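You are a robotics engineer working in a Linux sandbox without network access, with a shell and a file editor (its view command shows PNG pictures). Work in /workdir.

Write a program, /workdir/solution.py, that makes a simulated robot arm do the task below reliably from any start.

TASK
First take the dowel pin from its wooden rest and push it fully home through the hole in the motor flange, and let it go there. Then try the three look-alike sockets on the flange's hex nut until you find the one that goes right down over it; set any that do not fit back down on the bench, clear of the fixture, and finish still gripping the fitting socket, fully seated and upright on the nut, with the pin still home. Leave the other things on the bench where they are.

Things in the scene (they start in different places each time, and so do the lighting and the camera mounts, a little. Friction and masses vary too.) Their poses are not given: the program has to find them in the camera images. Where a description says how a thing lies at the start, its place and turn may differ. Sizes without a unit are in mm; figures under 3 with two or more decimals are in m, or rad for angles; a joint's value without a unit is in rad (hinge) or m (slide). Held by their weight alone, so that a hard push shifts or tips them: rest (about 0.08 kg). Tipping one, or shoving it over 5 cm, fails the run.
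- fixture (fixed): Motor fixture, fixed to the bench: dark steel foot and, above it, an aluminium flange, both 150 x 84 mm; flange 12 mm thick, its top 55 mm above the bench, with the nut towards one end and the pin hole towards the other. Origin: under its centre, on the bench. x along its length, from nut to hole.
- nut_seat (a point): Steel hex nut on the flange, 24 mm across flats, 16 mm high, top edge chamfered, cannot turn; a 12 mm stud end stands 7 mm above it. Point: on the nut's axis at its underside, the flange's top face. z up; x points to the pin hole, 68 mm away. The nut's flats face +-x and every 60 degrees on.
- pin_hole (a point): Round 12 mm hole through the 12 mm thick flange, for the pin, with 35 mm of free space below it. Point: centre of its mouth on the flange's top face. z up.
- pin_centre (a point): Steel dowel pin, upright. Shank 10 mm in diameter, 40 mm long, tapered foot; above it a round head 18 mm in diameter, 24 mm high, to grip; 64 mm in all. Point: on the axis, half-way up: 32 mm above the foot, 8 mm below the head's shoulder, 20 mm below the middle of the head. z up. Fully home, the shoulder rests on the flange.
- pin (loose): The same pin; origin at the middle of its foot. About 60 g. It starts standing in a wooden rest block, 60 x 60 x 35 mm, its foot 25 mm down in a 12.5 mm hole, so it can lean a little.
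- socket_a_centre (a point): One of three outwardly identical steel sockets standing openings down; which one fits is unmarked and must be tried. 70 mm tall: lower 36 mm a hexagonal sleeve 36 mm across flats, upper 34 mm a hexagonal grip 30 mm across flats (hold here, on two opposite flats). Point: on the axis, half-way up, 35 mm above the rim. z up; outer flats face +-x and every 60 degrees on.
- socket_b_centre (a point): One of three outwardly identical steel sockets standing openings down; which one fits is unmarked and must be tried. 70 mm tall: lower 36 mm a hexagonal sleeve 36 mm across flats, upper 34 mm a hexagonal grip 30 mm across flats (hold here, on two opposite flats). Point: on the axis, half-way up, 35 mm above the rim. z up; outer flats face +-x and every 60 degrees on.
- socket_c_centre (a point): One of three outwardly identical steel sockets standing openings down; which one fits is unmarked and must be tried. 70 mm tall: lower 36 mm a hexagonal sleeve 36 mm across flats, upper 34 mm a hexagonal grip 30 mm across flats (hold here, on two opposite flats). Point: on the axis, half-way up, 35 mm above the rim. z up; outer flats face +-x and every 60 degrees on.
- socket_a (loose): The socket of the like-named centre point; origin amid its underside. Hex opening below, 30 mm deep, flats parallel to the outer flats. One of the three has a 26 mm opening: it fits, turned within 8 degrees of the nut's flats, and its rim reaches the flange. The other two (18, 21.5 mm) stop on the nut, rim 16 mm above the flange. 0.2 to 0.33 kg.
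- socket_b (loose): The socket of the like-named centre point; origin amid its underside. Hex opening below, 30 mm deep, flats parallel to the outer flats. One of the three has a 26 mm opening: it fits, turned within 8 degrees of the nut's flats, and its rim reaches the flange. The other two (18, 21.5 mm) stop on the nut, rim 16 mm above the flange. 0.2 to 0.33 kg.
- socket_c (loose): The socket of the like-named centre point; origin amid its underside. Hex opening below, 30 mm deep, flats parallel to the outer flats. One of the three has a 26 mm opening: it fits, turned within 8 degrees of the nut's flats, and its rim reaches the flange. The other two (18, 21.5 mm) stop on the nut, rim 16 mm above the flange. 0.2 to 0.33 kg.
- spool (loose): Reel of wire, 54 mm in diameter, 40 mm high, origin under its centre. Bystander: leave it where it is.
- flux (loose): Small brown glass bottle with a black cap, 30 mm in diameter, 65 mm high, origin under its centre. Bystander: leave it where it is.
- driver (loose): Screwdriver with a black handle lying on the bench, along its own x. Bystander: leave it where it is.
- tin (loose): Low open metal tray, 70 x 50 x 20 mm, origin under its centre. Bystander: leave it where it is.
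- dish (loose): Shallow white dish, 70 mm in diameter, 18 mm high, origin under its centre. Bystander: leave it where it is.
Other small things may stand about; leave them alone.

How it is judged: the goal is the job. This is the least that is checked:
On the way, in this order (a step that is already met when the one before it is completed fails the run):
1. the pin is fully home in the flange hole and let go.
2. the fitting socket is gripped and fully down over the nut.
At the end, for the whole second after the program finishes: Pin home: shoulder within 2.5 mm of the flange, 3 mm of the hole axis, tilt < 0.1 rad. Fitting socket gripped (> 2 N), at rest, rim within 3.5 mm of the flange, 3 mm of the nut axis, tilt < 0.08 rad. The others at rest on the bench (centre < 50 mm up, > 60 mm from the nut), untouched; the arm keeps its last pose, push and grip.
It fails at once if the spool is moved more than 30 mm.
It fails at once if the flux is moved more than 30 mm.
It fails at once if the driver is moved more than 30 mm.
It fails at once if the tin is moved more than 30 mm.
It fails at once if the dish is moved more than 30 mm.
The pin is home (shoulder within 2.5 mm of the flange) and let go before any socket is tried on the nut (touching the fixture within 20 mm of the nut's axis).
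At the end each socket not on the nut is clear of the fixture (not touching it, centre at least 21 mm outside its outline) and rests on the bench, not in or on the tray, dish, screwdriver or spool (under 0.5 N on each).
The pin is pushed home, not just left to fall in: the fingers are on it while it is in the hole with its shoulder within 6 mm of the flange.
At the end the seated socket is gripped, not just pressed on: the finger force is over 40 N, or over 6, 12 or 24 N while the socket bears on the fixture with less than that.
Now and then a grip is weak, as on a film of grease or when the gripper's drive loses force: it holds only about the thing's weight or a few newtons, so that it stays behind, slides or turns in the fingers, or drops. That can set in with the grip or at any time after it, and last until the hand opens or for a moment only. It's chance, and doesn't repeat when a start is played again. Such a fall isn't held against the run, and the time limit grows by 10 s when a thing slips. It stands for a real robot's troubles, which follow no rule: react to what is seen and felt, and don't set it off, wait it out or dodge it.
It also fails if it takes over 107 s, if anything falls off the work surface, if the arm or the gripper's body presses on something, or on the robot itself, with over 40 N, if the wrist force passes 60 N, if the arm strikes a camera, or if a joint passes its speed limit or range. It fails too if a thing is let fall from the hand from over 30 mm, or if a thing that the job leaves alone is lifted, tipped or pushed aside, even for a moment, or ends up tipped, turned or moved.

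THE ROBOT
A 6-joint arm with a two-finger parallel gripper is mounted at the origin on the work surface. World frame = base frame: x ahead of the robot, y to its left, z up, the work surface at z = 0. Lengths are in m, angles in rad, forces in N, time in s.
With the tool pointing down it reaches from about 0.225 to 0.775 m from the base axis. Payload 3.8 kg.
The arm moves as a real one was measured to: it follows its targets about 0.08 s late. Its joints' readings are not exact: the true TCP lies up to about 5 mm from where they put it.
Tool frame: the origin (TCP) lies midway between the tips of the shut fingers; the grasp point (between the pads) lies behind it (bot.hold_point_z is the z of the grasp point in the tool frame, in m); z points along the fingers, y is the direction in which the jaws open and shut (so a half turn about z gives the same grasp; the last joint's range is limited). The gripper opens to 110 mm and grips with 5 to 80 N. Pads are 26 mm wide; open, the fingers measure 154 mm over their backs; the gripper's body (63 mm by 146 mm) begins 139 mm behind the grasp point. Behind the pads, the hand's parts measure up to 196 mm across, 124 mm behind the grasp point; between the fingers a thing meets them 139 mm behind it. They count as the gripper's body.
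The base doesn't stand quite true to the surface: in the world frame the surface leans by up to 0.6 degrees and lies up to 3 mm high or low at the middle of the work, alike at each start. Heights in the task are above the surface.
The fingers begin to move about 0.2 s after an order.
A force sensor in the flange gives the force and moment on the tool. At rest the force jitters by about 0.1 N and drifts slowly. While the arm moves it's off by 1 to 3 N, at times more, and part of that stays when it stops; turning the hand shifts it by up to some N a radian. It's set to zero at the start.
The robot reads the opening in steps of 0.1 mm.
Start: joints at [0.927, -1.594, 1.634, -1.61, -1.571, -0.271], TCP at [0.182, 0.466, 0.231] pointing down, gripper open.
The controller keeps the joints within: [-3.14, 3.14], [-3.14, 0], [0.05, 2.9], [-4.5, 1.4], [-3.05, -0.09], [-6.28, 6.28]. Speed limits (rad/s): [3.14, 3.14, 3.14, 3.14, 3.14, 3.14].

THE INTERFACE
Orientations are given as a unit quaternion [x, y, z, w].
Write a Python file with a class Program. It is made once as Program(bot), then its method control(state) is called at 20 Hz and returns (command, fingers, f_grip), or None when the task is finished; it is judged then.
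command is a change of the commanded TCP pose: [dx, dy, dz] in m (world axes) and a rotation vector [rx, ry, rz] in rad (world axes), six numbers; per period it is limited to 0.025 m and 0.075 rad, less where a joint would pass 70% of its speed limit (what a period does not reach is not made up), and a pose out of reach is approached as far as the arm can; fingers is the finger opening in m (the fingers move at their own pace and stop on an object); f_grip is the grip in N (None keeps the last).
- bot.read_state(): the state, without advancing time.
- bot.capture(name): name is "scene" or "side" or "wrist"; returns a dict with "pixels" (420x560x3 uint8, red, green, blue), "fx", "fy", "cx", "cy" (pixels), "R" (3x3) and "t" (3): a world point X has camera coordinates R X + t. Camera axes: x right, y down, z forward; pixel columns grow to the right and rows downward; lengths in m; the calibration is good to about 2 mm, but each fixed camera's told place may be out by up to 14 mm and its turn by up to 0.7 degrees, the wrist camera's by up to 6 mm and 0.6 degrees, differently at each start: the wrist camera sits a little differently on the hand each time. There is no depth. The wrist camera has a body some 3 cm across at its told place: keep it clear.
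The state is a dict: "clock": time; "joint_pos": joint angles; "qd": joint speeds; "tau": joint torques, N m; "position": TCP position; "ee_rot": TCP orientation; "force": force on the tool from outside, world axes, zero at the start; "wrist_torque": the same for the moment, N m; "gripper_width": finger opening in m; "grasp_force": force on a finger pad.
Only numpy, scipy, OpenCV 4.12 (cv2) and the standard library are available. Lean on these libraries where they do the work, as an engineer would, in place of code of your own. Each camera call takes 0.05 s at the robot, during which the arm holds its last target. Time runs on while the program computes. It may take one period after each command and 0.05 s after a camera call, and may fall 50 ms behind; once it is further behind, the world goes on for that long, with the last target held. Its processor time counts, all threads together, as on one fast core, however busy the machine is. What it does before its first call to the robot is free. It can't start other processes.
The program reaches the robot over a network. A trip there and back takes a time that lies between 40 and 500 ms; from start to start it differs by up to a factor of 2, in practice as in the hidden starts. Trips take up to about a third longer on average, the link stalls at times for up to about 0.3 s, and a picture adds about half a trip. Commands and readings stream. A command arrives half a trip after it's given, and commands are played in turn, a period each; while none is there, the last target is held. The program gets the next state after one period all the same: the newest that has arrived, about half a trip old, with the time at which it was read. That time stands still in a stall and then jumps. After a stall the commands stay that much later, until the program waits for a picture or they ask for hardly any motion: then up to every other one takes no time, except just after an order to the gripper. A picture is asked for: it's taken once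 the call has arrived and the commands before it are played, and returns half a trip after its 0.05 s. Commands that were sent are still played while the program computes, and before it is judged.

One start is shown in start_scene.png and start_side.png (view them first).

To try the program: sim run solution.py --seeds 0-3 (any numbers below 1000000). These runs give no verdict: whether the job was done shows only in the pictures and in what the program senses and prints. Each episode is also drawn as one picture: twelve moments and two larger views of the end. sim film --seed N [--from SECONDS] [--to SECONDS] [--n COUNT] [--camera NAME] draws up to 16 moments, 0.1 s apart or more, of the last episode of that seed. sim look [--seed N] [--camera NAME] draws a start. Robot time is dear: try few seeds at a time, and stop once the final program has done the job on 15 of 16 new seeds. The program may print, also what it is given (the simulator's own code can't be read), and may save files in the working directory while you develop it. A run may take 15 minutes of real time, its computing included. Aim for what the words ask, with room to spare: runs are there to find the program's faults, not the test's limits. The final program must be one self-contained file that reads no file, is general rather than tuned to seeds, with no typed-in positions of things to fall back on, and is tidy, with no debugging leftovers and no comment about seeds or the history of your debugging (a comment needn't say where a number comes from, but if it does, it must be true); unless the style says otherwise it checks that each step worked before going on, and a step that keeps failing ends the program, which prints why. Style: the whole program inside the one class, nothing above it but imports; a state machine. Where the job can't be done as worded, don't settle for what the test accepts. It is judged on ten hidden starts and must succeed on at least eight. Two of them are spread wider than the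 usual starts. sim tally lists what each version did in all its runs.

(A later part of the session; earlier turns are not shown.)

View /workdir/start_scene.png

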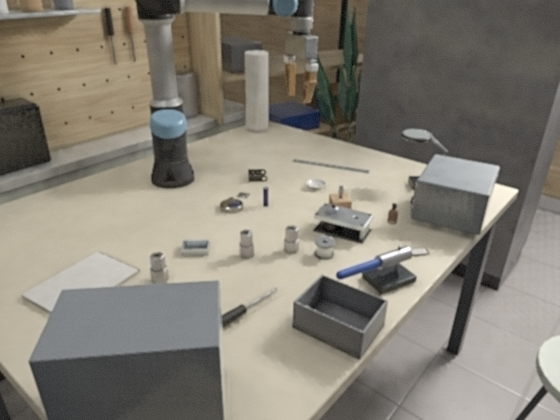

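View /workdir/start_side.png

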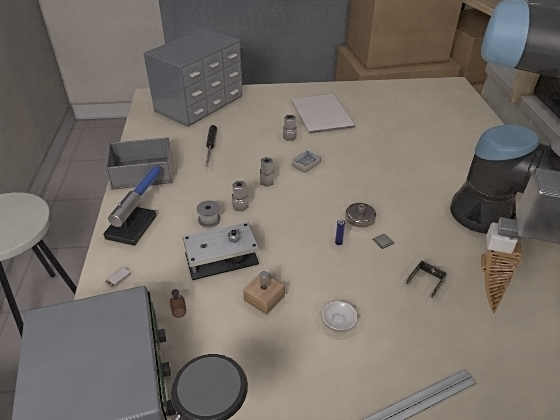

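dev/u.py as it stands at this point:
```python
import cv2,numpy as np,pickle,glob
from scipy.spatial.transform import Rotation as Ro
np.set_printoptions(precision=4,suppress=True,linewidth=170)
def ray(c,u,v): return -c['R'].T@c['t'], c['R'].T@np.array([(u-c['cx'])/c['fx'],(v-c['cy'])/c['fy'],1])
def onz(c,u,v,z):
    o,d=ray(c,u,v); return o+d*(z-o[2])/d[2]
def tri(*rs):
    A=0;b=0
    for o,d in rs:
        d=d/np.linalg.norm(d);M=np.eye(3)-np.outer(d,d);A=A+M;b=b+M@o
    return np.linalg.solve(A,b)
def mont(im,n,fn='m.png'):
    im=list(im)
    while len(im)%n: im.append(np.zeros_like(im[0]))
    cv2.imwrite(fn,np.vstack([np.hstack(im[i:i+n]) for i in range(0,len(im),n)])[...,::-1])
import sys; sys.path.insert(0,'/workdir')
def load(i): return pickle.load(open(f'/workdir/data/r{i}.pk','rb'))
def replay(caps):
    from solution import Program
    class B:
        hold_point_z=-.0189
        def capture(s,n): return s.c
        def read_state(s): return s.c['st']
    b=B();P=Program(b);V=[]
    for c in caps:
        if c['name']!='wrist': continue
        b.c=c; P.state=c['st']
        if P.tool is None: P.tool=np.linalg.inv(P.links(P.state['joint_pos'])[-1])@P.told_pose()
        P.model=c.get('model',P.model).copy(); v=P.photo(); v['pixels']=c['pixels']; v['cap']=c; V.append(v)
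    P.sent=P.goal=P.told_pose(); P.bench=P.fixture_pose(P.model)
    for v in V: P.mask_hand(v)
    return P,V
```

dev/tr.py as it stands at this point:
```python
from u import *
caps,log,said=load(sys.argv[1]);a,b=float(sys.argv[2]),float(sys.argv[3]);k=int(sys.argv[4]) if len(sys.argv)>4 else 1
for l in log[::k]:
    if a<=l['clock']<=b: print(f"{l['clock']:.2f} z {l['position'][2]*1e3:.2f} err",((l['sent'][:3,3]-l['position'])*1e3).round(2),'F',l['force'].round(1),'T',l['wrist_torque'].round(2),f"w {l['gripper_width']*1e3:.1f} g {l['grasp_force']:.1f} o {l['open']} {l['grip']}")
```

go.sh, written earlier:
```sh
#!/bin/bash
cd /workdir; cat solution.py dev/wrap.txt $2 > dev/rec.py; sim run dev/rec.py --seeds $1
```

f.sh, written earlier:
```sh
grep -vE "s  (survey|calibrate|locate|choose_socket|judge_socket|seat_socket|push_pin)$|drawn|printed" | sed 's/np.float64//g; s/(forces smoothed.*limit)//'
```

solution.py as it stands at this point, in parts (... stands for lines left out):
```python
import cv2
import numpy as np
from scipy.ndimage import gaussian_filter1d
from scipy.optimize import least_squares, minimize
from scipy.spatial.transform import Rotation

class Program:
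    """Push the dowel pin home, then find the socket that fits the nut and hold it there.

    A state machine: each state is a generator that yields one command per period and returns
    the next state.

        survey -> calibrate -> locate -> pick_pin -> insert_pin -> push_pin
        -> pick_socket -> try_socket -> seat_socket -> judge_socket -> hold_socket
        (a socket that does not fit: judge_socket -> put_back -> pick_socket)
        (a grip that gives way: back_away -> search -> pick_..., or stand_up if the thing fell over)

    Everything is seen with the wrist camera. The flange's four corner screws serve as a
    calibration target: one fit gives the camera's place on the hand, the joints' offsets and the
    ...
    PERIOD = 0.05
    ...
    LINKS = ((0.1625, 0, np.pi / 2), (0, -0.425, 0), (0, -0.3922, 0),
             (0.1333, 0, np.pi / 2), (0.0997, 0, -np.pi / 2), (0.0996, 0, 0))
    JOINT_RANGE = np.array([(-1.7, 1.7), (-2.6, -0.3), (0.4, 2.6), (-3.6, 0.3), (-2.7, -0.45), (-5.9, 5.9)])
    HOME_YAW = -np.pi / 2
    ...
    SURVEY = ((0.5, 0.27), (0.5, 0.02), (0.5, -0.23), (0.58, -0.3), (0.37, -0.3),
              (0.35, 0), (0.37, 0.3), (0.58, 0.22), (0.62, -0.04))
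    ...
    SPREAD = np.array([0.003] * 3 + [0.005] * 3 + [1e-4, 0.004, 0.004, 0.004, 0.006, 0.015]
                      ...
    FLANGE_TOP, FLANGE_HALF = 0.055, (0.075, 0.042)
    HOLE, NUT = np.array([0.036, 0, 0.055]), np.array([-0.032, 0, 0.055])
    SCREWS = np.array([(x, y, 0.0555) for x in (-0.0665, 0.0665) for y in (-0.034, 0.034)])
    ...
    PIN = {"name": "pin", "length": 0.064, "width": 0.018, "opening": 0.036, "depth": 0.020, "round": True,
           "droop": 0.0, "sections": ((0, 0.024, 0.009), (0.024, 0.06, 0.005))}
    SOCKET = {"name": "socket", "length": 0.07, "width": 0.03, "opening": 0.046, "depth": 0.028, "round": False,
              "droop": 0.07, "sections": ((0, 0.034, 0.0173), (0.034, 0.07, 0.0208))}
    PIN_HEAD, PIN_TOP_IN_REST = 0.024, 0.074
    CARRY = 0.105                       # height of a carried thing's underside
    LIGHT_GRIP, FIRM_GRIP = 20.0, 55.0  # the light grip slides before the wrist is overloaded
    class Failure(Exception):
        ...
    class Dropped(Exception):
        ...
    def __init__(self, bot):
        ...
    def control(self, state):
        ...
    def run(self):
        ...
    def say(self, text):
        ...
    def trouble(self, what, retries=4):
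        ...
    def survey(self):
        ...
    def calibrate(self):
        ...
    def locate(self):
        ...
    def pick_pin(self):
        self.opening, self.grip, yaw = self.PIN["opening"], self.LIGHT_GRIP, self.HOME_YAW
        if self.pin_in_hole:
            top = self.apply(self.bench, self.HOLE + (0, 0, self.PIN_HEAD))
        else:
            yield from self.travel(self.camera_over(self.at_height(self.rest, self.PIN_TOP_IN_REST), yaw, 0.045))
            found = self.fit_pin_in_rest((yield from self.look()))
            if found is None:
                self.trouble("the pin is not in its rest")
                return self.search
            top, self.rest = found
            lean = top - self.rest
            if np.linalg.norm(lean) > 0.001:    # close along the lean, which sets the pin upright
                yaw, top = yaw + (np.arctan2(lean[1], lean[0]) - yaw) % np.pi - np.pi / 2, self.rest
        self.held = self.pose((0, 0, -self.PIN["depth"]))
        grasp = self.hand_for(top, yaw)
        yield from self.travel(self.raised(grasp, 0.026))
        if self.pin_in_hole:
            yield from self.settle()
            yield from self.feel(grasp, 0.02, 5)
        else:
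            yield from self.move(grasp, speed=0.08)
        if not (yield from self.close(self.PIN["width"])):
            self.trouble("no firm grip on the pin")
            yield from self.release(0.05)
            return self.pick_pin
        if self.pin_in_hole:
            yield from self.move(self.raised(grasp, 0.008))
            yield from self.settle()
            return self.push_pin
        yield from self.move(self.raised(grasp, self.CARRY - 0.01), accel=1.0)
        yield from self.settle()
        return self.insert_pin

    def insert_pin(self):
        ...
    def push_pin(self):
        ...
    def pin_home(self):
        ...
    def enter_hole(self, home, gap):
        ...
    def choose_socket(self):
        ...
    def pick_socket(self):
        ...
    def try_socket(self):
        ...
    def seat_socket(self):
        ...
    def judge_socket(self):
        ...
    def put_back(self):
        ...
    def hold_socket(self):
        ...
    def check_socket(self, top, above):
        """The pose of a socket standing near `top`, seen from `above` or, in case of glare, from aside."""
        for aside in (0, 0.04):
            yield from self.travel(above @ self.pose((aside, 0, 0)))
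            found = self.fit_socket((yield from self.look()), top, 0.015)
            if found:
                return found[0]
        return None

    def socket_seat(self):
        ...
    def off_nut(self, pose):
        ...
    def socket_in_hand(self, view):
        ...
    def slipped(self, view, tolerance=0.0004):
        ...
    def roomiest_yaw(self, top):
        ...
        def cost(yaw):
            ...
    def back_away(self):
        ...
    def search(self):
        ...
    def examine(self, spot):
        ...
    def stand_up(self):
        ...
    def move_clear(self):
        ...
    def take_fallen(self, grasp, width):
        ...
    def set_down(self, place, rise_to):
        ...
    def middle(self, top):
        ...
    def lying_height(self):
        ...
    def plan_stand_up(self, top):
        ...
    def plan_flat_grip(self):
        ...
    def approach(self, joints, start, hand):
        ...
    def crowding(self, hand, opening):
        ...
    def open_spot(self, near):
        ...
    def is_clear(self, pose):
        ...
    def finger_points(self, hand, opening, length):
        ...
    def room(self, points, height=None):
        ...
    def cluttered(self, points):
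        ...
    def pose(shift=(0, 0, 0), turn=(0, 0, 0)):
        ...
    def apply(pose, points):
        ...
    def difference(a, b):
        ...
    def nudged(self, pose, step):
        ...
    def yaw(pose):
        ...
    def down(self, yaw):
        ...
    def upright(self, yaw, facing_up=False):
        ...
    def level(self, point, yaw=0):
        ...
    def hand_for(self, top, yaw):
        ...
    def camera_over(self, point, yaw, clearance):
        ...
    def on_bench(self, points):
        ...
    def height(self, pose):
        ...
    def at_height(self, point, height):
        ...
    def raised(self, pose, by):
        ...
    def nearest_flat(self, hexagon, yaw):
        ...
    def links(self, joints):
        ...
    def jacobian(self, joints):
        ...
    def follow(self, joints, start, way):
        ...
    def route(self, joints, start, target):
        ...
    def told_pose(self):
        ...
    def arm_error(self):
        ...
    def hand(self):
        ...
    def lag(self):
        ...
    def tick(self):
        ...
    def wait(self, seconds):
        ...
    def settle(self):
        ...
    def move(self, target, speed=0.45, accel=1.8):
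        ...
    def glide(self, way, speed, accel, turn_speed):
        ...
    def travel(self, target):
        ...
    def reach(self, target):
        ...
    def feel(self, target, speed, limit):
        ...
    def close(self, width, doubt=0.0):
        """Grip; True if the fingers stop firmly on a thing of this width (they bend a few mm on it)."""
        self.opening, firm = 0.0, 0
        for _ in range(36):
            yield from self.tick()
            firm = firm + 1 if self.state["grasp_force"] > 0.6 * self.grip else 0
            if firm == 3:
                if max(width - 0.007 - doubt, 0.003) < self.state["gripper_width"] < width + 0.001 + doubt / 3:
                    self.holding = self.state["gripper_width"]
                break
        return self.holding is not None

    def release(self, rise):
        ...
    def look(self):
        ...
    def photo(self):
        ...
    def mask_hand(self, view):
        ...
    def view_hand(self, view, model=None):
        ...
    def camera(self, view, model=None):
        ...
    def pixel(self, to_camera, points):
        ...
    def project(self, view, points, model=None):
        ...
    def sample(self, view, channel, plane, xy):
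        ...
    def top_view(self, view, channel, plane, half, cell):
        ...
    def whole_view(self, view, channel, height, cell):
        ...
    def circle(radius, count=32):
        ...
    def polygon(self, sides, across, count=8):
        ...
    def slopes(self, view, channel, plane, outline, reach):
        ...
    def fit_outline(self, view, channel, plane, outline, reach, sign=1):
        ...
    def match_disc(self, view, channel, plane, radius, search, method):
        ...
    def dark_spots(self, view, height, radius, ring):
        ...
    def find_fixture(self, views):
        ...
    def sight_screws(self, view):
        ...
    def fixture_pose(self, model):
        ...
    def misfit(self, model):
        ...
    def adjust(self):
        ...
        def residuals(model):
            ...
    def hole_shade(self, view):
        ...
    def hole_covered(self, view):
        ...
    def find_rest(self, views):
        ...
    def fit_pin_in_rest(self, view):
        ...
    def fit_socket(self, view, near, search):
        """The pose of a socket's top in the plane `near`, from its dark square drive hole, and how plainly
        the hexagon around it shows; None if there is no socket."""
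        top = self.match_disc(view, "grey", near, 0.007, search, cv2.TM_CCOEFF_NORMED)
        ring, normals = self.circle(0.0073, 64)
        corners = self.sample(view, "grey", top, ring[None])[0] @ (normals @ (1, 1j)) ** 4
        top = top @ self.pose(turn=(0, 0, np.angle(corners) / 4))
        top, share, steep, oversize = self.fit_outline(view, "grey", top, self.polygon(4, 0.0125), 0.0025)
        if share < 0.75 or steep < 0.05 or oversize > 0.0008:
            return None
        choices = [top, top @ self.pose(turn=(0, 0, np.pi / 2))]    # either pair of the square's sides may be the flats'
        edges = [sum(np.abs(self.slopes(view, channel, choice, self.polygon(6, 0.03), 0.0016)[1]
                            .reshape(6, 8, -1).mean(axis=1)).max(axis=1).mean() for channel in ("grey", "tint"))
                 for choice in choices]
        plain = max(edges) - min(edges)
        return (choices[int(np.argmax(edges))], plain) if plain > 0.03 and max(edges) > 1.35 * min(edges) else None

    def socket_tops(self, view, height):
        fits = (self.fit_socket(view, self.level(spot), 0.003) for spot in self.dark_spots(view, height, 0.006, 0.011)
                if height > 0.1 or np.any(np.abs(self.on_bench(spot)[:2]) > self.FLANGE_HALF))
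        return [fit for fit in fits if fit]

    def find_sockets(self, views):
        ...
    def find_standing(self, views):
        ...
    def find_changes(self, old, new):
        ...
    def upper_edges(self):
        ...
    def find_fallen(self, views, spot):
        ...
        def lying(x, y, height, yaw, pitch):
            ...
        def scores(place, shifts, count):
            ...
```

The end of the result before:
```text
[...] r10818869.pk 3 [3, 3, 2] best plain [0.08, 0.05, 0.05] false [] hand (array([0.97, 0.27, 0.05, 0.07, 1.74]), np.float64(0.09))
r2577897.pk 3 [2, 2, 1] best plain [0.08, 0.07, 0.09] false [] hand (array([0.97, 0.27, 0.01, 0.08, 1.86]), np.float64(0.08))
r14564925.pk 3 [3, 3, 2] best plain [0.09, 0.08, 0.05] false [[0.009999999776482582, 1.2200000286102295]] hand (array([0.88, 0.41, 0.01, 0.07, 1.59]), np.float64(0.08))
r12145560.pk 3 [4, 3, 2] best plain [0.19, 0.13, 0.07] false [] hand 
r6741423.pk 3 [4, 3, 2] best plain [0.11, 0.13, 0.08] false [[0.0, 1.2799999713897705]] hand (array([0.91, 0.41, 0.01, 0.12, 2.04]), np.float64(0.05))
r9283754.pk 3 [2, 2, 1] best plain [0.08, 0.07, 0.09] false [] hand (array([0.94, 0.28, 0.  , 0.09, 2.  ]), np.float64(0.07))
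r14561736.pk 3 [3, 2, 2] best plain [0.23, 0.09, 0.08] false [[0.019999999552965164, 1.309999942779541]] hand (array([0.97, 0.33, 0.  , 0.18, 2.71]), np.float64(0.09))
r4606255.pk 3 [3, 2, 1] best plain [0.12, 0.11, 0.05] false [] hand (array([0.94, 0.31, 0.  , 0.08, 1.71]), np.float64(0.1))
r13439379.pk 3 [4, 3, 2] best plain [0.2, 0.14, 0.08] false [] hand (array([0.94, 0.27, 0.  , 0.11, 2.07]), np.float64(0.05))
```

```bash
cd /workdir; python3 - <<'E'
s=open('solution.py').read()
def rep(a,b,n=1):
    global s
    assert s.count(a)>=1,a
    s=s.replace(a,b)
rep("""        plain = max(edges) - min(edges)
        return (choices[int(np.argmax(edges))], plain) if plain > 0.03 and max(edges) > 1.35 * min(edges) else None
""","""        return choices[int(np.argmax(edges))], max(edges) - min(edges) if max(edges) > 1.3 * min(edges) else 0
""")
rep("the hexagon around it shows; None if there is no socket.","the hexagon around it shows; None if there is no such square.")
rep("return [fit for fit in fits if fit]","return [fit for fit in fits if fit and fit[1] > 0.03]")
rep("            if found:\n                return found[0]","            if found and found[1] > 0.02:\n                return found[0]")
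rep("< width + 0.001 + doubt / 3:","< width - 0.0005 + doubt / 2:")
open('solution.py','w').write(s)
E
cat > dev/inj.txt <<'E'

_Rec = Program
class Program(_Rec):
    def control(s, st):
        out=super().control(st)
        if out is None: return out
        if not hasattr(s,'_q'): s._q=list(PLAN); s._k=0; s._n=0; s._prev=''
        s._n=s._n+1 if s._prev==s._last else 0; s._prev=s._last
        if s._k==0 and s._q and s._last==s._q[0][0] and s._q[0][1](s):
            s._k=s._q.pop(0)[2]; print('INJECT',st['clock'],s._last); s._w=st['gripper_width']+.008
        if s._k>0:
            s._k-=1; return out[0],s._w,out[2]
        return out
E
(cat dev/inj.txt; echo "PLAN=[('try_socket',lambda s:s._n>30 and s.height(s.goal)<.117,4),('seat_socket',lambda s:s._n>1,4),('hold_socket',lambda s:s._n>3,16)]") > dev/i1.txt
(cat dev/inj.txt; echo "PLAN=[('try_socket',lambda s:s._n>6,4)]") > dev/i2.txt
(cat dev/inj.txt; echo "PLAN=[('insert_pin',lambda s:s._n>8,4)]
_o=Program.plan_stand_up
def _p(s,t):
    if not hasattr(s,'_once'): s._once=1; return None
    return _o(s,t)
Program.plan_stand_up=_p
_f=Program.crowding
Program.crowding=lambda s,h,o: _f(s,h,o)+(1 if o<.025 else 0)") > dev/i3.txt
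dev/go.sh 0 dev/i1.txt | bash dev/f.sh; dev/go.sh 9 dev/i2.txt | bash dev/f.sh; dev/go.sh 10 dev/i3.txt | bash dev/f.sh
```

```text
seed 0: ran (54.05 s, 0.36 s of it while the program computed)
  peaks : {'wrist_N': 20.58, 'joint_speed': 0.65}
       9.6 s  pick_pin
      13.7 s  insert_pin
      19.5 s     . touch 4.4 above target (v=0.006)
      20.8 s  the pin was not felt to stop fully home
      20.8 s  pick_pin
      25.7 s     . touch 2.4 above target (v=0.006)
      26.9 s  pick_socket
      31.7 s  try_socket
    INJECT 33.9667 try_socket
      34.9 s     . touch 5.7 above target (v=0.008)
      35.3 s  the socket has moved in the fingers
      35.3 s  back_away
      38.9 s  pick_socket
    INJECT 41.9833 seat_socket
      42.5 s     . touch 1.4 above target (v=0.006)
      42.9 s  hold_socket
    INJECT 43.075 hold_socket
      43.8 s  the grip on the seated socket is weak
      43.8 s  back_away
      47.7 s  pick_socket
      51.3 s     . touch 1.8 above target (v=0.006)
      51.8 s  hold_socket
      52.6 s  done: the pin is home and the fitting socket is seated and gripped
    rec 10443505 cpu 0.87
1 run
seed 9: stopped at 107.01 s: out of time (107.01 s, 2.82 s of it while the program computed)
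  peaks : {'wrist_N': 19.54, 'joint_speed': 0.61}
       9.9 s  pick_pin
      14.1 s  insert_pin
      20.1 s     . touch 2.8 above target (v=0.006)
      21.5 s  pick_socket
      25.9 s  try_socket
    INJECT 26.2417 try_socket
      26.9 s  the socket slipped out of the fingers
      26.9 s  back_away
      28.5 s  search
      28.5 s  searching for the socket
      34.0 s  stand_up
      34.0 s     . plan z [-0.03 -0.43 -0.9 ] [-0.65 -0.65 -0.38]
      38.2 s     . touch 8.9 above target (v=0.016)
      38.8 s     . closed 0.0227 25.4
      39.3 s  the socket slipped out of the fingers
      39.3 s  back_away
      41.0 s  search
      41.0 s  searching for the socket
      46.5 s  the socket lies clear on the bench; it stays there unless it is needed
      47.0 s  pick_socket
      51.2 s  try_socket
      55.2 s     . touch 2.8 above target (v=0.008)
      55.6 s  this socket stops on the nut
      56.4 s  put_back
      60.6 s     . touch 3.0 above target (v=0.008)
      62.0 s  pick_socket
      65.9 s  try_socket
      69.7 s     . touch 4.7 above target (v=0.008)
      70.0 s  this socket stops on the nut
      70.8 s  put_back
      75.0 s     . touch 2.8 above target (v=0.008)
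      79.1 s  stand_up
      79.1 s     . plan z [-0.17 -0.4  -0.9 ] [-0.65 -0.65 -0.38]
      83.2 s     . touch 14.4 above target (v=0.016)
      83.8 s     . closed 0.0223 23.6
      84.3 s  the socket slipped out of the fingers
      84.3 s  back_away
      86.1 s  search
      86.1 s  searching for the socket
      91.6 s  stand_up
      91.6 s  move_clear
      91.6 s  there is no room to stand the socket up
      96.8 s     . closed 0.0379 25.4
     100.9 s     . touch 7.9 above target (v=0.012)
    rec 2528657 cpu 3.19
     104.4 s  stand_up
     104.4 s     . plan z [-0.27 -0.34 -0.9 ] [-0.65 -0.65 -0.38]
1 run
seed 10: ran (68.96 s, 1.08 s of it while the program computed)
  peaks : {'wrist_N': 25.94, 'joint_speed': 0.64}
      10.8 s  pick_pin
      15.1 s  insert_pin
    INJECT 15.575 insert_pin
      16.3 s  the pin slipped out of the fingers
      16.3 s  back_away
      17.2 s  search
      17.2 s  searching for the pin
      22.9 s  stand_up
      22.9 s  move_clear
      22.9 s  there is no room to stand the pin up
      27.7 s     . closed 0.0572 25.0
      32.3 s     . touch 6.9 above target (v=0.012)
      36.5 s  stand_up
      36.5 s     . plan z [-0.17 -0.33 -0.93] [ 0.    0.93 -0.37]
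      40.8 s     . closed 0.0130 25.0
      49.5 s  pick_pin
      54.4 s     . touch 2.4 above target (v=0.006)
      55.9 s  pick_socket
      60.4 s  try_socket
      66.1 s     . touch 2.9 above target (v=0.006)
      66.6 s  hold_socket
      67.5 s  done: the pin is home and the fitting socket is seated and gripped
    rec 9755931 cpu 1.5
1 run
```

```bash
cd /workdir/dev; cat > t8.py <<'E'
from u import *
import solution
from scipy.optimize import minimize as mz
FITS=[]
def spy(*a,**k):
    r=mz(*a,**k);FITS.append(r);return r
solution.minimize=spy
out=[]
for r in sys.argv[1:]:
    caps,log,said=load(r);P,V=replay(caps)
    for i in range(8,len(V)-1):
        a,b=V[i],V[i+1];d=b['told'][:3,3]-a['told'][:3,3]
        if a['opening']>.1 and abs(abs(d[0])-.09)<.003 and abs(d[1])<.003:
            P.model=a['cap']['model'];P.bench=P.fixture_pose(P.model)
            P.thing=P.SOCKET if any(t=='pick_socket' and c<a['cap']['st']['clock'] for c,t in said) else P.PIN
            spot=P.at_height(P.camera(a)[:3,3],.02);FITS.clear()
            if P.thing is P.SOCKET:
                T=P.find_standing([a,b])
                if T is not None and np.linalg.norm(T[:2,3]-spot[:2])<.03: continue
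            T=P.find_fallen([a,b],spot)
            print(r,round(a['cap']['st']['clock']),min(FITS,key=lambda f:f.fun).x,[(round(float(f.x[3]%6.283),2),round(float(f.fun),2)) for f in FITS])
            for v in (a,b):
                c=P.project(v,spot if T is None else P.middle(T)[:3,3]);im=cv2.convertScaleAbs(cv2.resize(cv2.getRectSubPix(v['pixels'],(104,104),tuple(c)),(416,416),interpolation=cv2.INTER_CUBIC),alpha=1.3)
                if T is not None:
                  for q in P.project(v,P.apply(T,P.upper_edges()[0])): cv2.circle(im,tuple(((q-c)*4+207.5).round().astype(int).tolist()),1,(0,255,0),-1)
                out.append(im)
mont(out,4,'../m.png')
E
python3 t8.py 2528657 4606255 14561736
```

View /workdir/m.png

```text
2528657 33 [ 0.5281 -0.0128  0.018   4.6352 -0.07  ] [(4.64, -0.96), (4.63, -0.96), (4.63, -0.96), (1.44, -0.7), (1.44, -0.71), (1.44, -0.7)]
2528657 46 [ 0.5413 -0.0289  0.018   4.2986 -0.07  ] [(4.3, -0.99), (4.3, -0.99), (1.15, -0.81), (1.15, -0.81), (1.15, -0.81), (4.3, -0.99)]
2528657 78 [ 0.5415 -0.0283  0.018   4.301  -0.07  ] [(4.3, -1.0), (4.3, -1.0), (1.14, -0.81), (1.14, -0.81), (1.14, -0.81), (4.3, -1.0)]
2528657 91 [ 0.5537 -0.0032  0.018   4.05   -0.07  ] [(4.05, -0.87), (4.05, -0.87), (0.92, -0.64), (0.88, -0.63), (0.93, -0.64), (4.05, -0.87)]
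4606255 39 [ 0.4481 -0.0532  0.018   4.3222 -0.07  ] [(4.32, -0.88), (4.32, -0.88), (1.28, -0.6), (1.19, -0.63), (1.14, -0.61), (4.32, -0.88)]
4606255 52 [ 0.4265 -0.0847  0.018   4.3063 -0.07  ] [(4.31, -1.03), (1.21, -0.83), (4.31, -1.03), (1.21, -0.83), (4.31, -1.03), (1.2, -0.83)]
14561736 33 [ 0.5597 -0.1497  0.018   5.9185 -0.07  ] [(5.92, -1.01), (5.92, -1.01), (2.83, -0.79), (2.72, -0.81), (2.83, -0.79), (5.92, -1.01)]
14561736 49 [ 0.6028 -0.1838  0.0298  7.1501 -0.0021] [(3.95, -0.36), (4.02, -0.35), (4.15, -0.34), (0.73, -0.41), (0.73, -0.4), (0.87, -0.41)]
```

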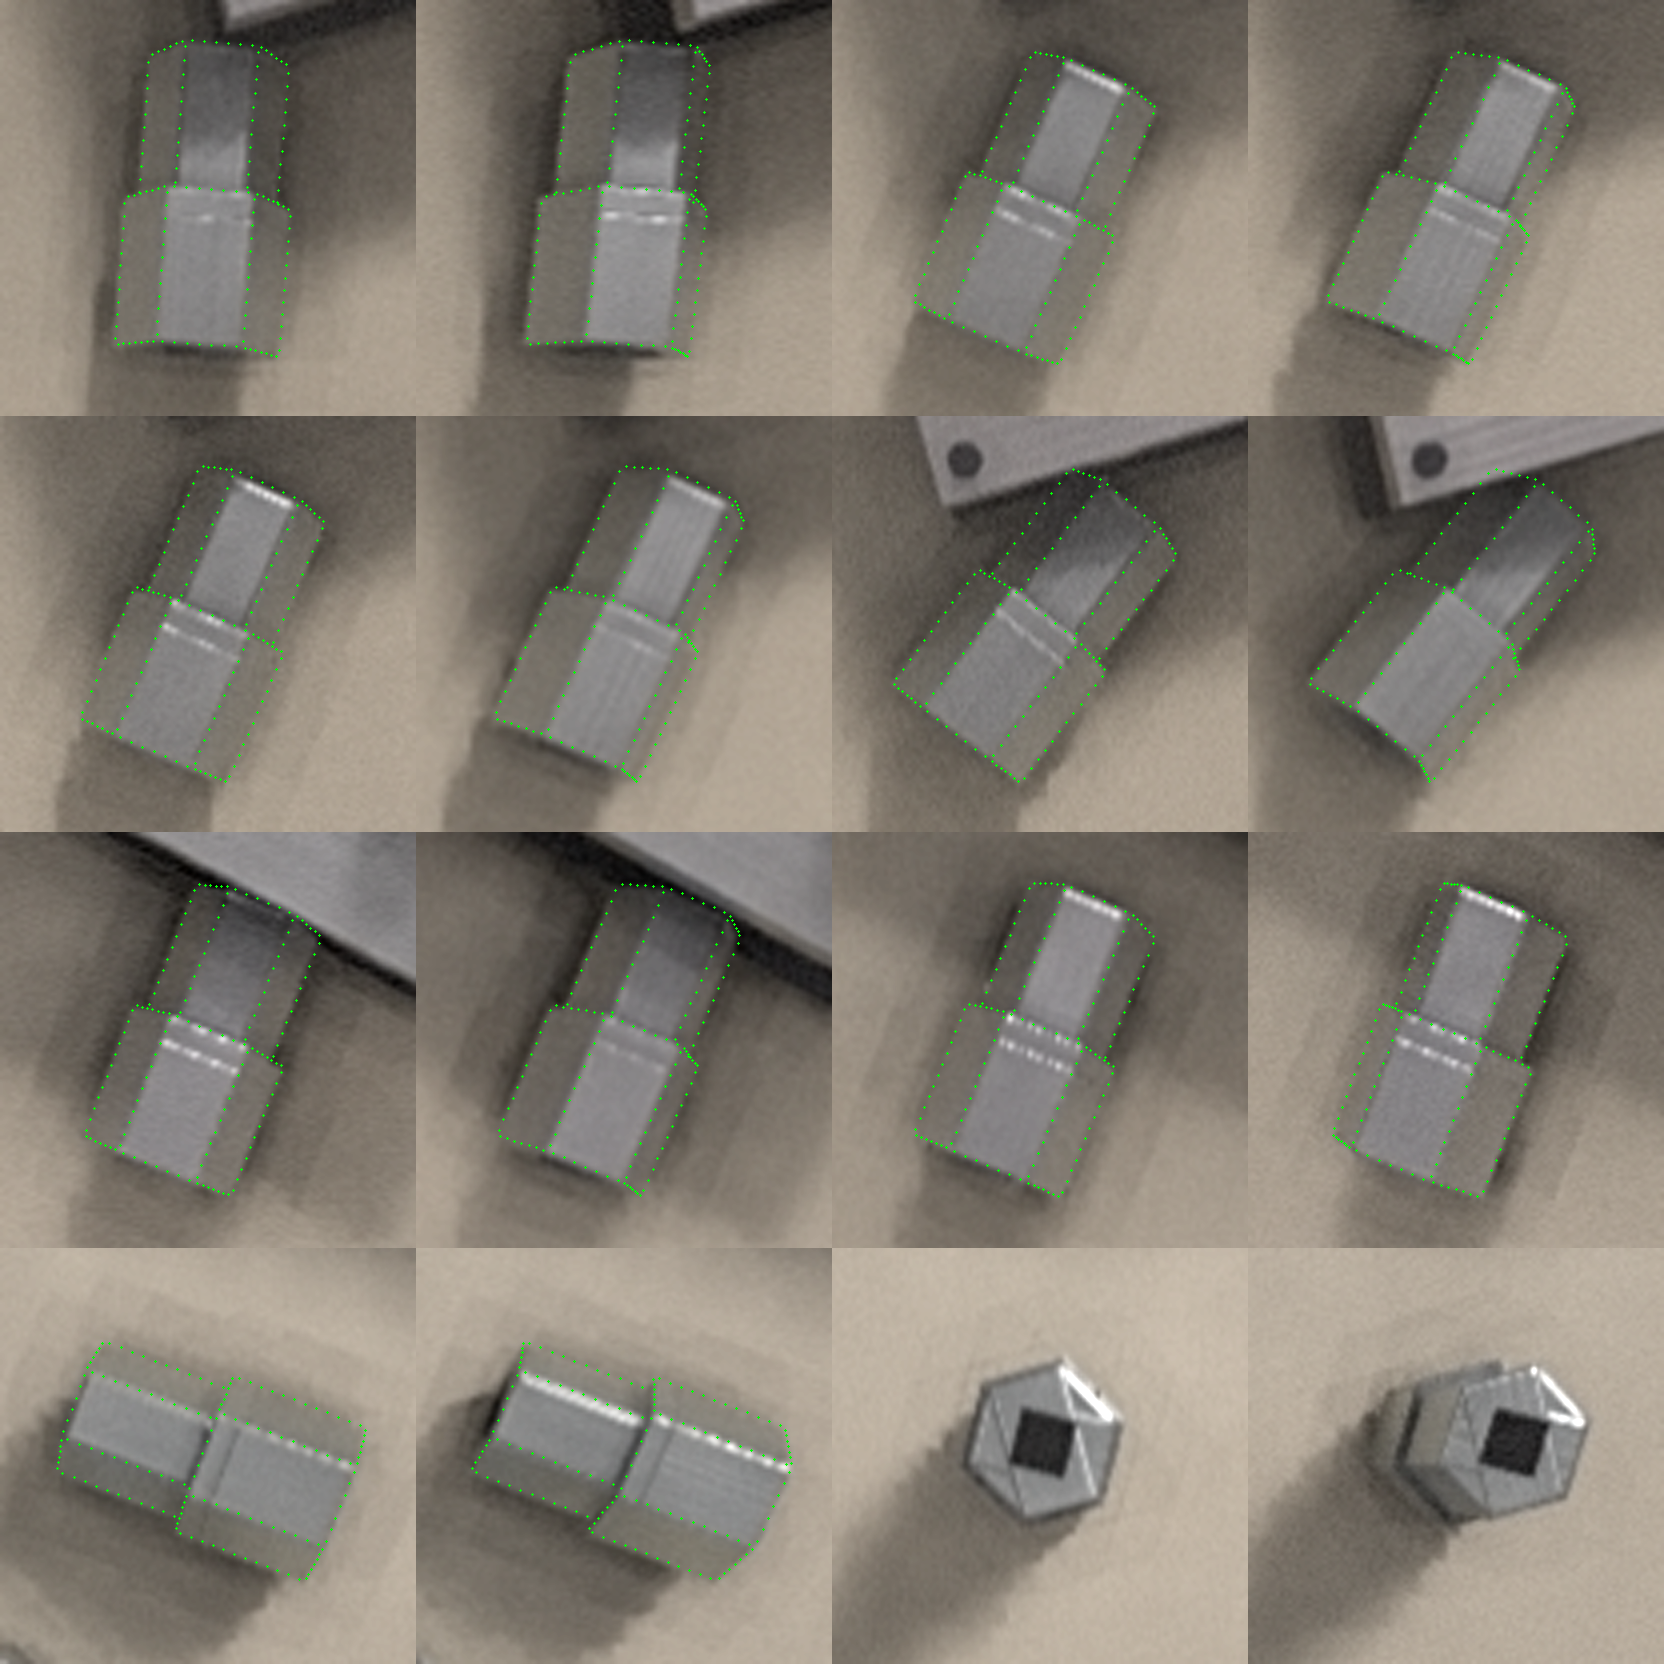

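```bash
cd /workdir/dev; python3 tr.py 2528657 36.6 39.2 1 | cut -c1-120; echo; python3 tr.py 2528657 82.0 83.6 1| cut -c1-120; cd ..; sim film --seed 9 --from 82 --to 84.4 --n 4 --camera wrist
```

```text
36.62 z 36.42 err [ 0.02  0.01 -4.19] F [-0.2  1.4 -0.6] T [ 1.15 -0.08  0.02] w 46.6 g 0.0 o 0.0466 25.0
36.68 z 36.13 err [ 0.04  0.02 -4.68] F [-0.1  1.6 -0.5] T [ 1.15 -0.09  0.03] w 46.6 g 0.0 o 0.0466 25.0
36.73 z 36.06 err [-0.01  0.02 -5.4 ] F [-0.1  1.4 -0.2] T [ 1.13 -0.08  0.02] w 46.6 g 0.0 o 0.0466 25.0
36.78 z 35.67 err [-0.06  0.03 -5.8 ] F [-0.   1.2 -0.2] T [ 1.13 -0.1   0.02] w 46.6 g 0.0 o 0.0466 25.0
36.83 z 35.11 err [-0.06  0.02 -6.02] F [0.2 1.1 0.1] T [ 1.14 -0.07  0.  ] w 46.6 g 0.0 o 0.0466 25.0
36.88 z 34.22 err [-0.03  0.02 -5.9 ] F [ 0.3  1.5 -0. ] T [ 1.15 -0.08  0.01] w 46.6 g 0.0 o 0.0466 25.0
36.93 z 33.43 err [-0.03  0.02 -5.89] F [ 0.1  1.5 -0. ] T [ 1.15 -0.07  0.02] w 46.6 g 0.0 o 0.0466 25.0
36.98 z 32.77 err [-0.02  0.02 -6.01] F [-0.   1.1 -0.2] T [ 1.12 -0.06  0.01] w 46.6 g 0.0 o 0.0466 25.0
37.03 z 31.86 err [-0.02  0.02 -5.88] F [ 0.   1.5 -0.2] T [ 1.14 -0.06  0.03] w 46.6 g 0.0 o 0.0466 25.0
37.08 z 31.08 err [-0.02  0.02 -5.88] F [-0.2  1.6  0.1] T [ 1.14 -0.08  0.02] w 46.6 g 0.0 o 0.0466 25.0
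37.13 z 30.29 err [-0.02  0.02 -5.88] F [-0.2  1.4  0.2] T [ 1.15 -0.11  0.02] w 46.6 g 0.0 o 0.0466 25.0
37.17 z 29.65 err [-0.03  0.02 -6.01] F [-0.4  1.5  0. ] T [ 1.17 -0.08  0.02] w 46.6 g 0.0 o 0.0466 25.0
37.23 z 28.86 err [-0.03  0.02 -6.01] F [-0.3  1.3 -0.2] T [ 1.16 -0.08  0.02] w 46.6 g 0.0 o 0.0466 25.0
37.27 z 28.08 err [-0.02  0.02 -6.01] F [ 0.1  1.7 -0.3] T [ 1.16 -0.08  0.03] w 46.6 g 0.0 o 0.0466 25.0
37.33 z 27.30 err [-0.03  0.02 -6.01] F [0.  1.7 0.3] T [ 1.16 -0.09  0.01] w 46.6 g 0.0 o 0.0466 25.0
37.38 z 26.52 err [-0.02  0.02 -6.01] F [0.2 1.5 0.1] T [ 1.14 -0.07  0.01] w 46.6 g 0.0 o 0.0466 25.0
37.43 z 25.61 err [-0.03  0.02 -5.87] F [-0.1  1.3  0.2] T [ 1.15 -0.09  0.01] w 46.6 g 0.0 o 0.0466 25.0
37.48 z 24.82 err [-0.02  0.02 -5.87] F [ 0.3  1.3 -0.4] T [ 1.14 -0.08  0.01] w 46.6 g 0.0 o 0.0466 25.0
37.53 z 24.04 err [-0.02  0.02 -5.87] F [ 0.3  1.4 -0.4] T [ 1.15 -0.1   0.02] w 46.6 g 0.0 o 0.0466 25.0
37.58 z 23.40 err [-0.02  0.03 -6.01] F [ 0.1  1.5 -0.3] T [ 1.13 -0.08  0.02] w 46.6 g 0.0 o 0.0466 25.0
37.63 z 22.50 err [-0.04  0.03 -5.89] F [ 0.4  1.  -0.6] T [ 1.06 -0.1   0.03] w 46.6 g 0.2 o 0.0466 25.0
37.67 z 21.88 err [-0.06  0.06 -6.05] F [0.4 1.3 0.2] T [ 0.95 -0.13  0.01] w 46.6 g 0.3 o 0.0466 25.0
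37.73 z 21.02 err [-0.1   0.12 -5.97] F [0.2 1.1 0.7] T [ 0.75 -0.15  0.05] w 46.6 g 0.6 o 0.0466 25.0
37.78 z 20.31 err [-0.16  0.18 -6.04] F [0.7 0.  1.2] T [ 0.56 -0.21  0.03] w 46.6 g 1.0 o 0.0466 25.0
37.83 z 19.72 err [-0.2   0.25 -6.23] F [ 0.9 -1.1  1.3] T [ 0.36 -0.25  0.04] w 46.6 g 1.3 o 0.0466 25.0
37.88 z 19.02 err [-0.26  0.34 -6.31] F [ 1.  -1.6  2.4] T [ 0.09 -0.32  0.04] w 46.6 g 1.8 o 0.0466 25.0
37.92 z 18.35 err [-0.36  0.42  0.  ] F [ 1.2 -2.4  3.1] T [-0.23 -0.34  0.04] w 46.6 g 2.3 o 0.0466 25.0
37.98 z 17.57 err [-0.47  0.55  0.78] F [ 1.3 -3.2  4.3] T [-0.57 -0.41  0.03] w 46.6 g 2.9 o 0.0466 25.0
38.02 z 17.02 err [-0.55  0.64  1.33] F [ 1.3 -3.6  5.3] T [-0.85 -0.48  0.04] w 46.6 g 3.4 o 0.0466 25.0
38.08 z 16.26 err [-0.66  0.77  2.09] F [ 1.5 -4.6  6.5] T [-1.24 -0.53  0.06] w 46.6 g 4.1 o 0.0466 25.0
38.12 z 15.72 err [-0.75  0.87  2.63] F [ 1.5 -5.3  7.3] T [-1.5  -0.59  0.05] w 46.6 g 4.5 o 0.0466 25.0
38.18 z 14.97 err [-0.88  1.01  3.39] F [ 1.6 -5.7  8.4] T [-1.91 -0.67  0.06] w 46.6 g 5.2 o 0.0466 25.0
38.23 z 14.62 err [-0.86  1.1   3.74] F [ 2.8 -6.5  6.9] T [-1.95 -1.01  0.2 ] w 46.6 g 5.7 o 0.0 25.0
38.27 z 16.25 err [-0.54  1.03  2.1 ] F [ 2.1 -5.6 -0.4] T [-0.85 -0.74  0.2 ] w 46.6 g 3.4 o 0.0 25.0
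38.33 z 18.11 err [-0.39  0.66  0.24] F [ 1.2 -2.6 -0.4] T [-0.03 -0.37  0.07] w 46.6 g 1.9 o 0.0 25.0
38.38 z 18.51 err [-0.32  0.52 -0.17] F [ 1.5 -2.6 -0.8] T [ 0.08 -0.41  0.09] w 46.6 g 1.9 o 0.0 25.0
38.42 z 18.62 err [-0.25  0.47 -0.27] F [ 1.7 -2.8 -1.2] T [ 0.07 -0.49  0.14] w 46.6 g 1.9 o 0.0 25.0
38.48 z 18.64 err [-0.26  0.47 -0.29] F [ 2.  -2.8 -1.2] T [ 0.06 -0.56  0.18] w 46.6 g 2.0 o 0.0 25.0
38.52 z 18.62 err [-0.24  0.46 -0.28] F [ 2.  -2.8 -1.1] T [ 0.07 -0.59  0.19] w 46.6 g 2.0 o 0.0 25.0
38.58 z 18.62 err [-0.25  0.46 -0.27] F [ 2.  -2.7 -1. ] T [ 0.06 -0.6   0.18] w 46.6 g 2.0 o 0.0 25.0
38.63 z 18.87 err [-0.59  0.68 -0.52] F [ 8.1 -8.   1.3] T [-1.78 -2.32  0.86] w 37.6 g 6.0 o 0.0 25.0
38.67 z 19.54 err [-1.34  1.43 -1.2 ] F [ 19.6 -17.6   4.2] T [-4.96 -5.53  2.21] w 24.0 g 24.8 o 0.0 25.0
38.73 z 20.02 err [-1.82  1.91 -1.68] F [ 11.7 -13.7   3.3] T [-3.57 -3.34  1.35] w 22.7 g 25.5 o 0.0 25.0
38.78 z 20.01 err [-1.8   1.9  -0.49] F [ 11.6 -13.7   3.4] T [-3.53 -3.37  1.37] w 22.7 g 25.4 o 0.0 25.0
38.83 z 20.01 err [-1.81  1.9   2.89] F [ 11.7 -13.4   3.5] T [-3.5  -3.38  1.35] w 22.7 g 25.4 o 0.0 25.0
38.88 z 20.01 err [-1.83  1.88  8.2 ] F [ 11.8 -13.5   3.5] T [-3.5  -3.38  1.36] w 22.7 g 25.4 o 0.0 25.0
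38.92 z 20.01 err [-1.84  1.83 15.2 ] F [ 11.8 -13.4   3.5] T [-3.5  -3.37  1.34] w 22.7 g 25.4 o 0.0 25.0
38.98 z 20.07 err [-1.8   1.79 23.56] F [ 11.9 -13.7   1.7] T [-3.39 -3.49  1.4 ] w 22.7 g 25.0 o 0.0 25.0
39.03 z 20.70 err [-1.59  1.75 32.5 ] F [ 11.1 -13.8   0.9] T [-3.28 -3.14  1.29] w 22.0 g 25.4 o 0.0 25.0
39.08 z 22.30 err [-1.29  1.66 41.38] F [  8.4 -12.5   0.5] T [-2.86 -2.51  1.02] w 20.0 g 25.1 o 0.0 25.0
39.12 z 25.90 err [-0.89  1.28 48.9 ] F [ 5.6 -8.  -4.8] T [-0.98 -1.51  0.6 ] w 16.1 g 24.3 o 0.0 25.0
39.17 z 30.87 err [-0.09  0.62 55.44] F [ 0.4 -4.  -6.9] T [ 0.45 -0.35  0.13] w 14.8 g 23.6 o 0.0 25.0

82.03 z 33.98 err [-0.02  0.01 -3.93] F [-0.2  0.4 -0.5] T [ 1.06 -0.47  0.  ] w 46.6 g 0.0 o 0.0466 25.0
82.08 z 33.06 err [-0.02  0.01 -3.8 ] F [-0.4  0.5 -0.4] T [ 1.05 -0.46  0.  ] w 46.6 g 0.0 o 0.0466 25.0
82.12 z 32.41 err [-0.02  0.01 -3.92] F [-0.4  0.5 -0.3] T [ 1.04 -0.46 -0.  ] w 46.6 g 0.0 o 0.0466 25.0
82.18 z 31.50 err [-0.02  0.01 -3.79] F [-0.6  0.4 -1. ] T [ 1.06 -0.46  0.01] w 46.6 g 0.0 o 0.0466 25.0
82.23 z 30.71 err [-0.01  0.01 -3.79] F [-0.4  0.7 -0.8] T [ 1.05 -0.46  0.02] w 46.6 g 0.0 o 0.0466 25.0
82.28 z 29.94 err [-0.01  0.01 -3.79] F [-0.7  0.1 -0.5] T [ 1.06 -0.45  0.02] w 46.6 g 0.0 o 0.0466 25.0
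82.33 z 29.29 err [-0.02  0.01 -3.92] F [-0.5 -0.  -0.5] T [ 1.05 -0.45  0.  ] w 46.6 g 0.0 o 0.0466 25.0
82.38 z 28.38 err [-0.02  0.01 -3.8 ] F [-0.6 -0.1 -0.6] T [ 1.06 -0.46  0.01] w 46.6 g 0.0 o 0.0466 25.0
82.42 z 27.86 err [-0.02  0.01 -4.05] F [-0.5 -0.  -0.2] T [ 1.04 -0.46  0.  ] w 46.6 g 0.0 o 0.0466 25.0
82.48 z 26.81 err [-0.02  0.   -3.79] F [-0.5  0.4  0.2] T [ 1.06 -0.47  0.02] w 46.6 g 0.0 o 0.0466 25.0
82.53 z 26.17 err [-0.02  0.01 -3.92] F [-0.5  0.2  0.2] T [ 1.05 -0.46 -0.  ] w 46.6 g 0.0 o 0.0466 25.0
82.58 z 25.26 err [-0.01  0.02 -3.8 ] F [-0.1  0.4 -0.3] T [ 1.07 -0.47  0.02] w 46.6 g 0.0 o 0.0466 25.0
82.62 z 24.67 err [-0.02  0.01 -3.99] F [-0.8  0.3 -0.2] T [ 1.05 -0.45  0.02] w 46.6 g 0.1 o 0.0466 25.0
82.67 z 23.96 err [-0.03  0.05 -4.06] F [-0.9 -0.2  0.4] T [ 0.9  -0.37  0.02] w 46.6 g 0.3 o 0.0466 25.0
82.73 z 23.10 err [-0.03  0.1  -3.98] F [-1.1 -0.6  0.8] T [ 0.7  -0.26  0.04] w 46.6 g 0.7 o 0.0466 25.0
82.78 z 22.37 err [-0.03  0.17 -4.04] F [-1.6 -1.6  1.4] T [ 0.45 -0.13  0.04] w 46.6 g 1.1 o 0.0466 25.0
82.83 z 21.65 err [-0.03  0.26 -4.1 ] F [-1.7 -2.3  2.5] T [0.17 0.05 0.07] w 46.6 g 1.7 o 0.0466 25.0
82.88 z 21.07 err [-0.03  0.35 -4.29] F [-1.9 -2.6  3.3] T [-0.07  0.18  0.08] w 46.6 g 2.2 o 0.0466 25.0
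82.93 z 20.25 err [-0.05  0.46  0.  ] F [-2.3 -3.7  4.9] T [-0.44  0.42  0.12] w 46.6 g 2.9 o 0.0466 25.0
82.98 z 19.57 err [-0.05  0.59  0.69] F [-3.2 -4.3  5.9] T [-0.82  0.64  0.11] w 46.6 g 3.6 o 0.0466 25.0
83.03 z 19.00 err [-0.07  0.7   1.26] F [-3.4 -5.3  7.1] T [-1.09  0.82  0.13] w 46.6 g 4.2 o 0.0466 25.0
83.08 z 18.22 err [-0.08  0.85  2.04] F [-3.9 -6.6  7.8] T [-1.52  1.01  0.19] w 46.6 g 5.0 o 0.0466 25.0
83.13 z 18.57 err [-0.19  1.06  1.68] F [ 0.7 -8.4 -0. ] T [-1.24 -0.82  0.77] w 46.5 g 4.1 o 0.0466 25.0
83.18 z 19.74 err [0.03 0.85 0.52] F [-2.7 -5.8  0.1] T [-0.55  0.14  0.2 ] w 46.6 g 2.7 o 0.0466 25.0
83.23 z 20.26 err [ 0.07  0.68 -0.  ] F [-2.1 -4.9 -0.1] T [-0.34  0.    0.2 ] w 46.6 g 2.4 o 0.0 25.0
83.28 z 20.37 err [ 0.09  0.62 -0.12] F [-1.8 -5.2 -0.4] T [-0.33 -0.01  0.2 ] w 46.6 g 2.3 o 0.0 25.0
83.33 z 20.40 err [ 0.08  0.6  -0.14] F [-1.7 -5.5 -0.4] T [-0.33 -0.09  0.23] w 46.6 g 2.3 o 0.0 25.0
83.38 z 20.39 err [ 0.1   0.6  -0.13] F [-1.6 -5.4 -0.5] T [-0.33 -0.1   0.23] w 46.6 g 2.3 o 0.0 25.0
83.43 z 20.39 err [ 0.1   0.6  -0.13] F [-1.6 -5.5 -0.4] T [-0.35 -0.1   0.25] w 46.6 g 2.3 o 0.0 25.0
83.48 z 20.38 err [ 0.1   0.6  -0.13] F [-1.6 -5.7 -0.3] T [-0.34 -0.1   0.25] w 46.6 g 2.3 o 0.0 25.0
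83.53 z 20.38 err [ 0.1   0.6  -0.13] F [-1.6 -5.6 -0.5] T [-0.36 -0.1   0.24] w 46.6 g 2.3 o 0.0 25.0
83.58 z 20.36 err [ 0.17  0.57 -0.11] F [-4.  -3.7  1.2] T [ 0.01  0.68 -0.14] w 43.6 g 2.3 o 0.0 25.0
picture: /workdir/pics/part_2_9.png
```

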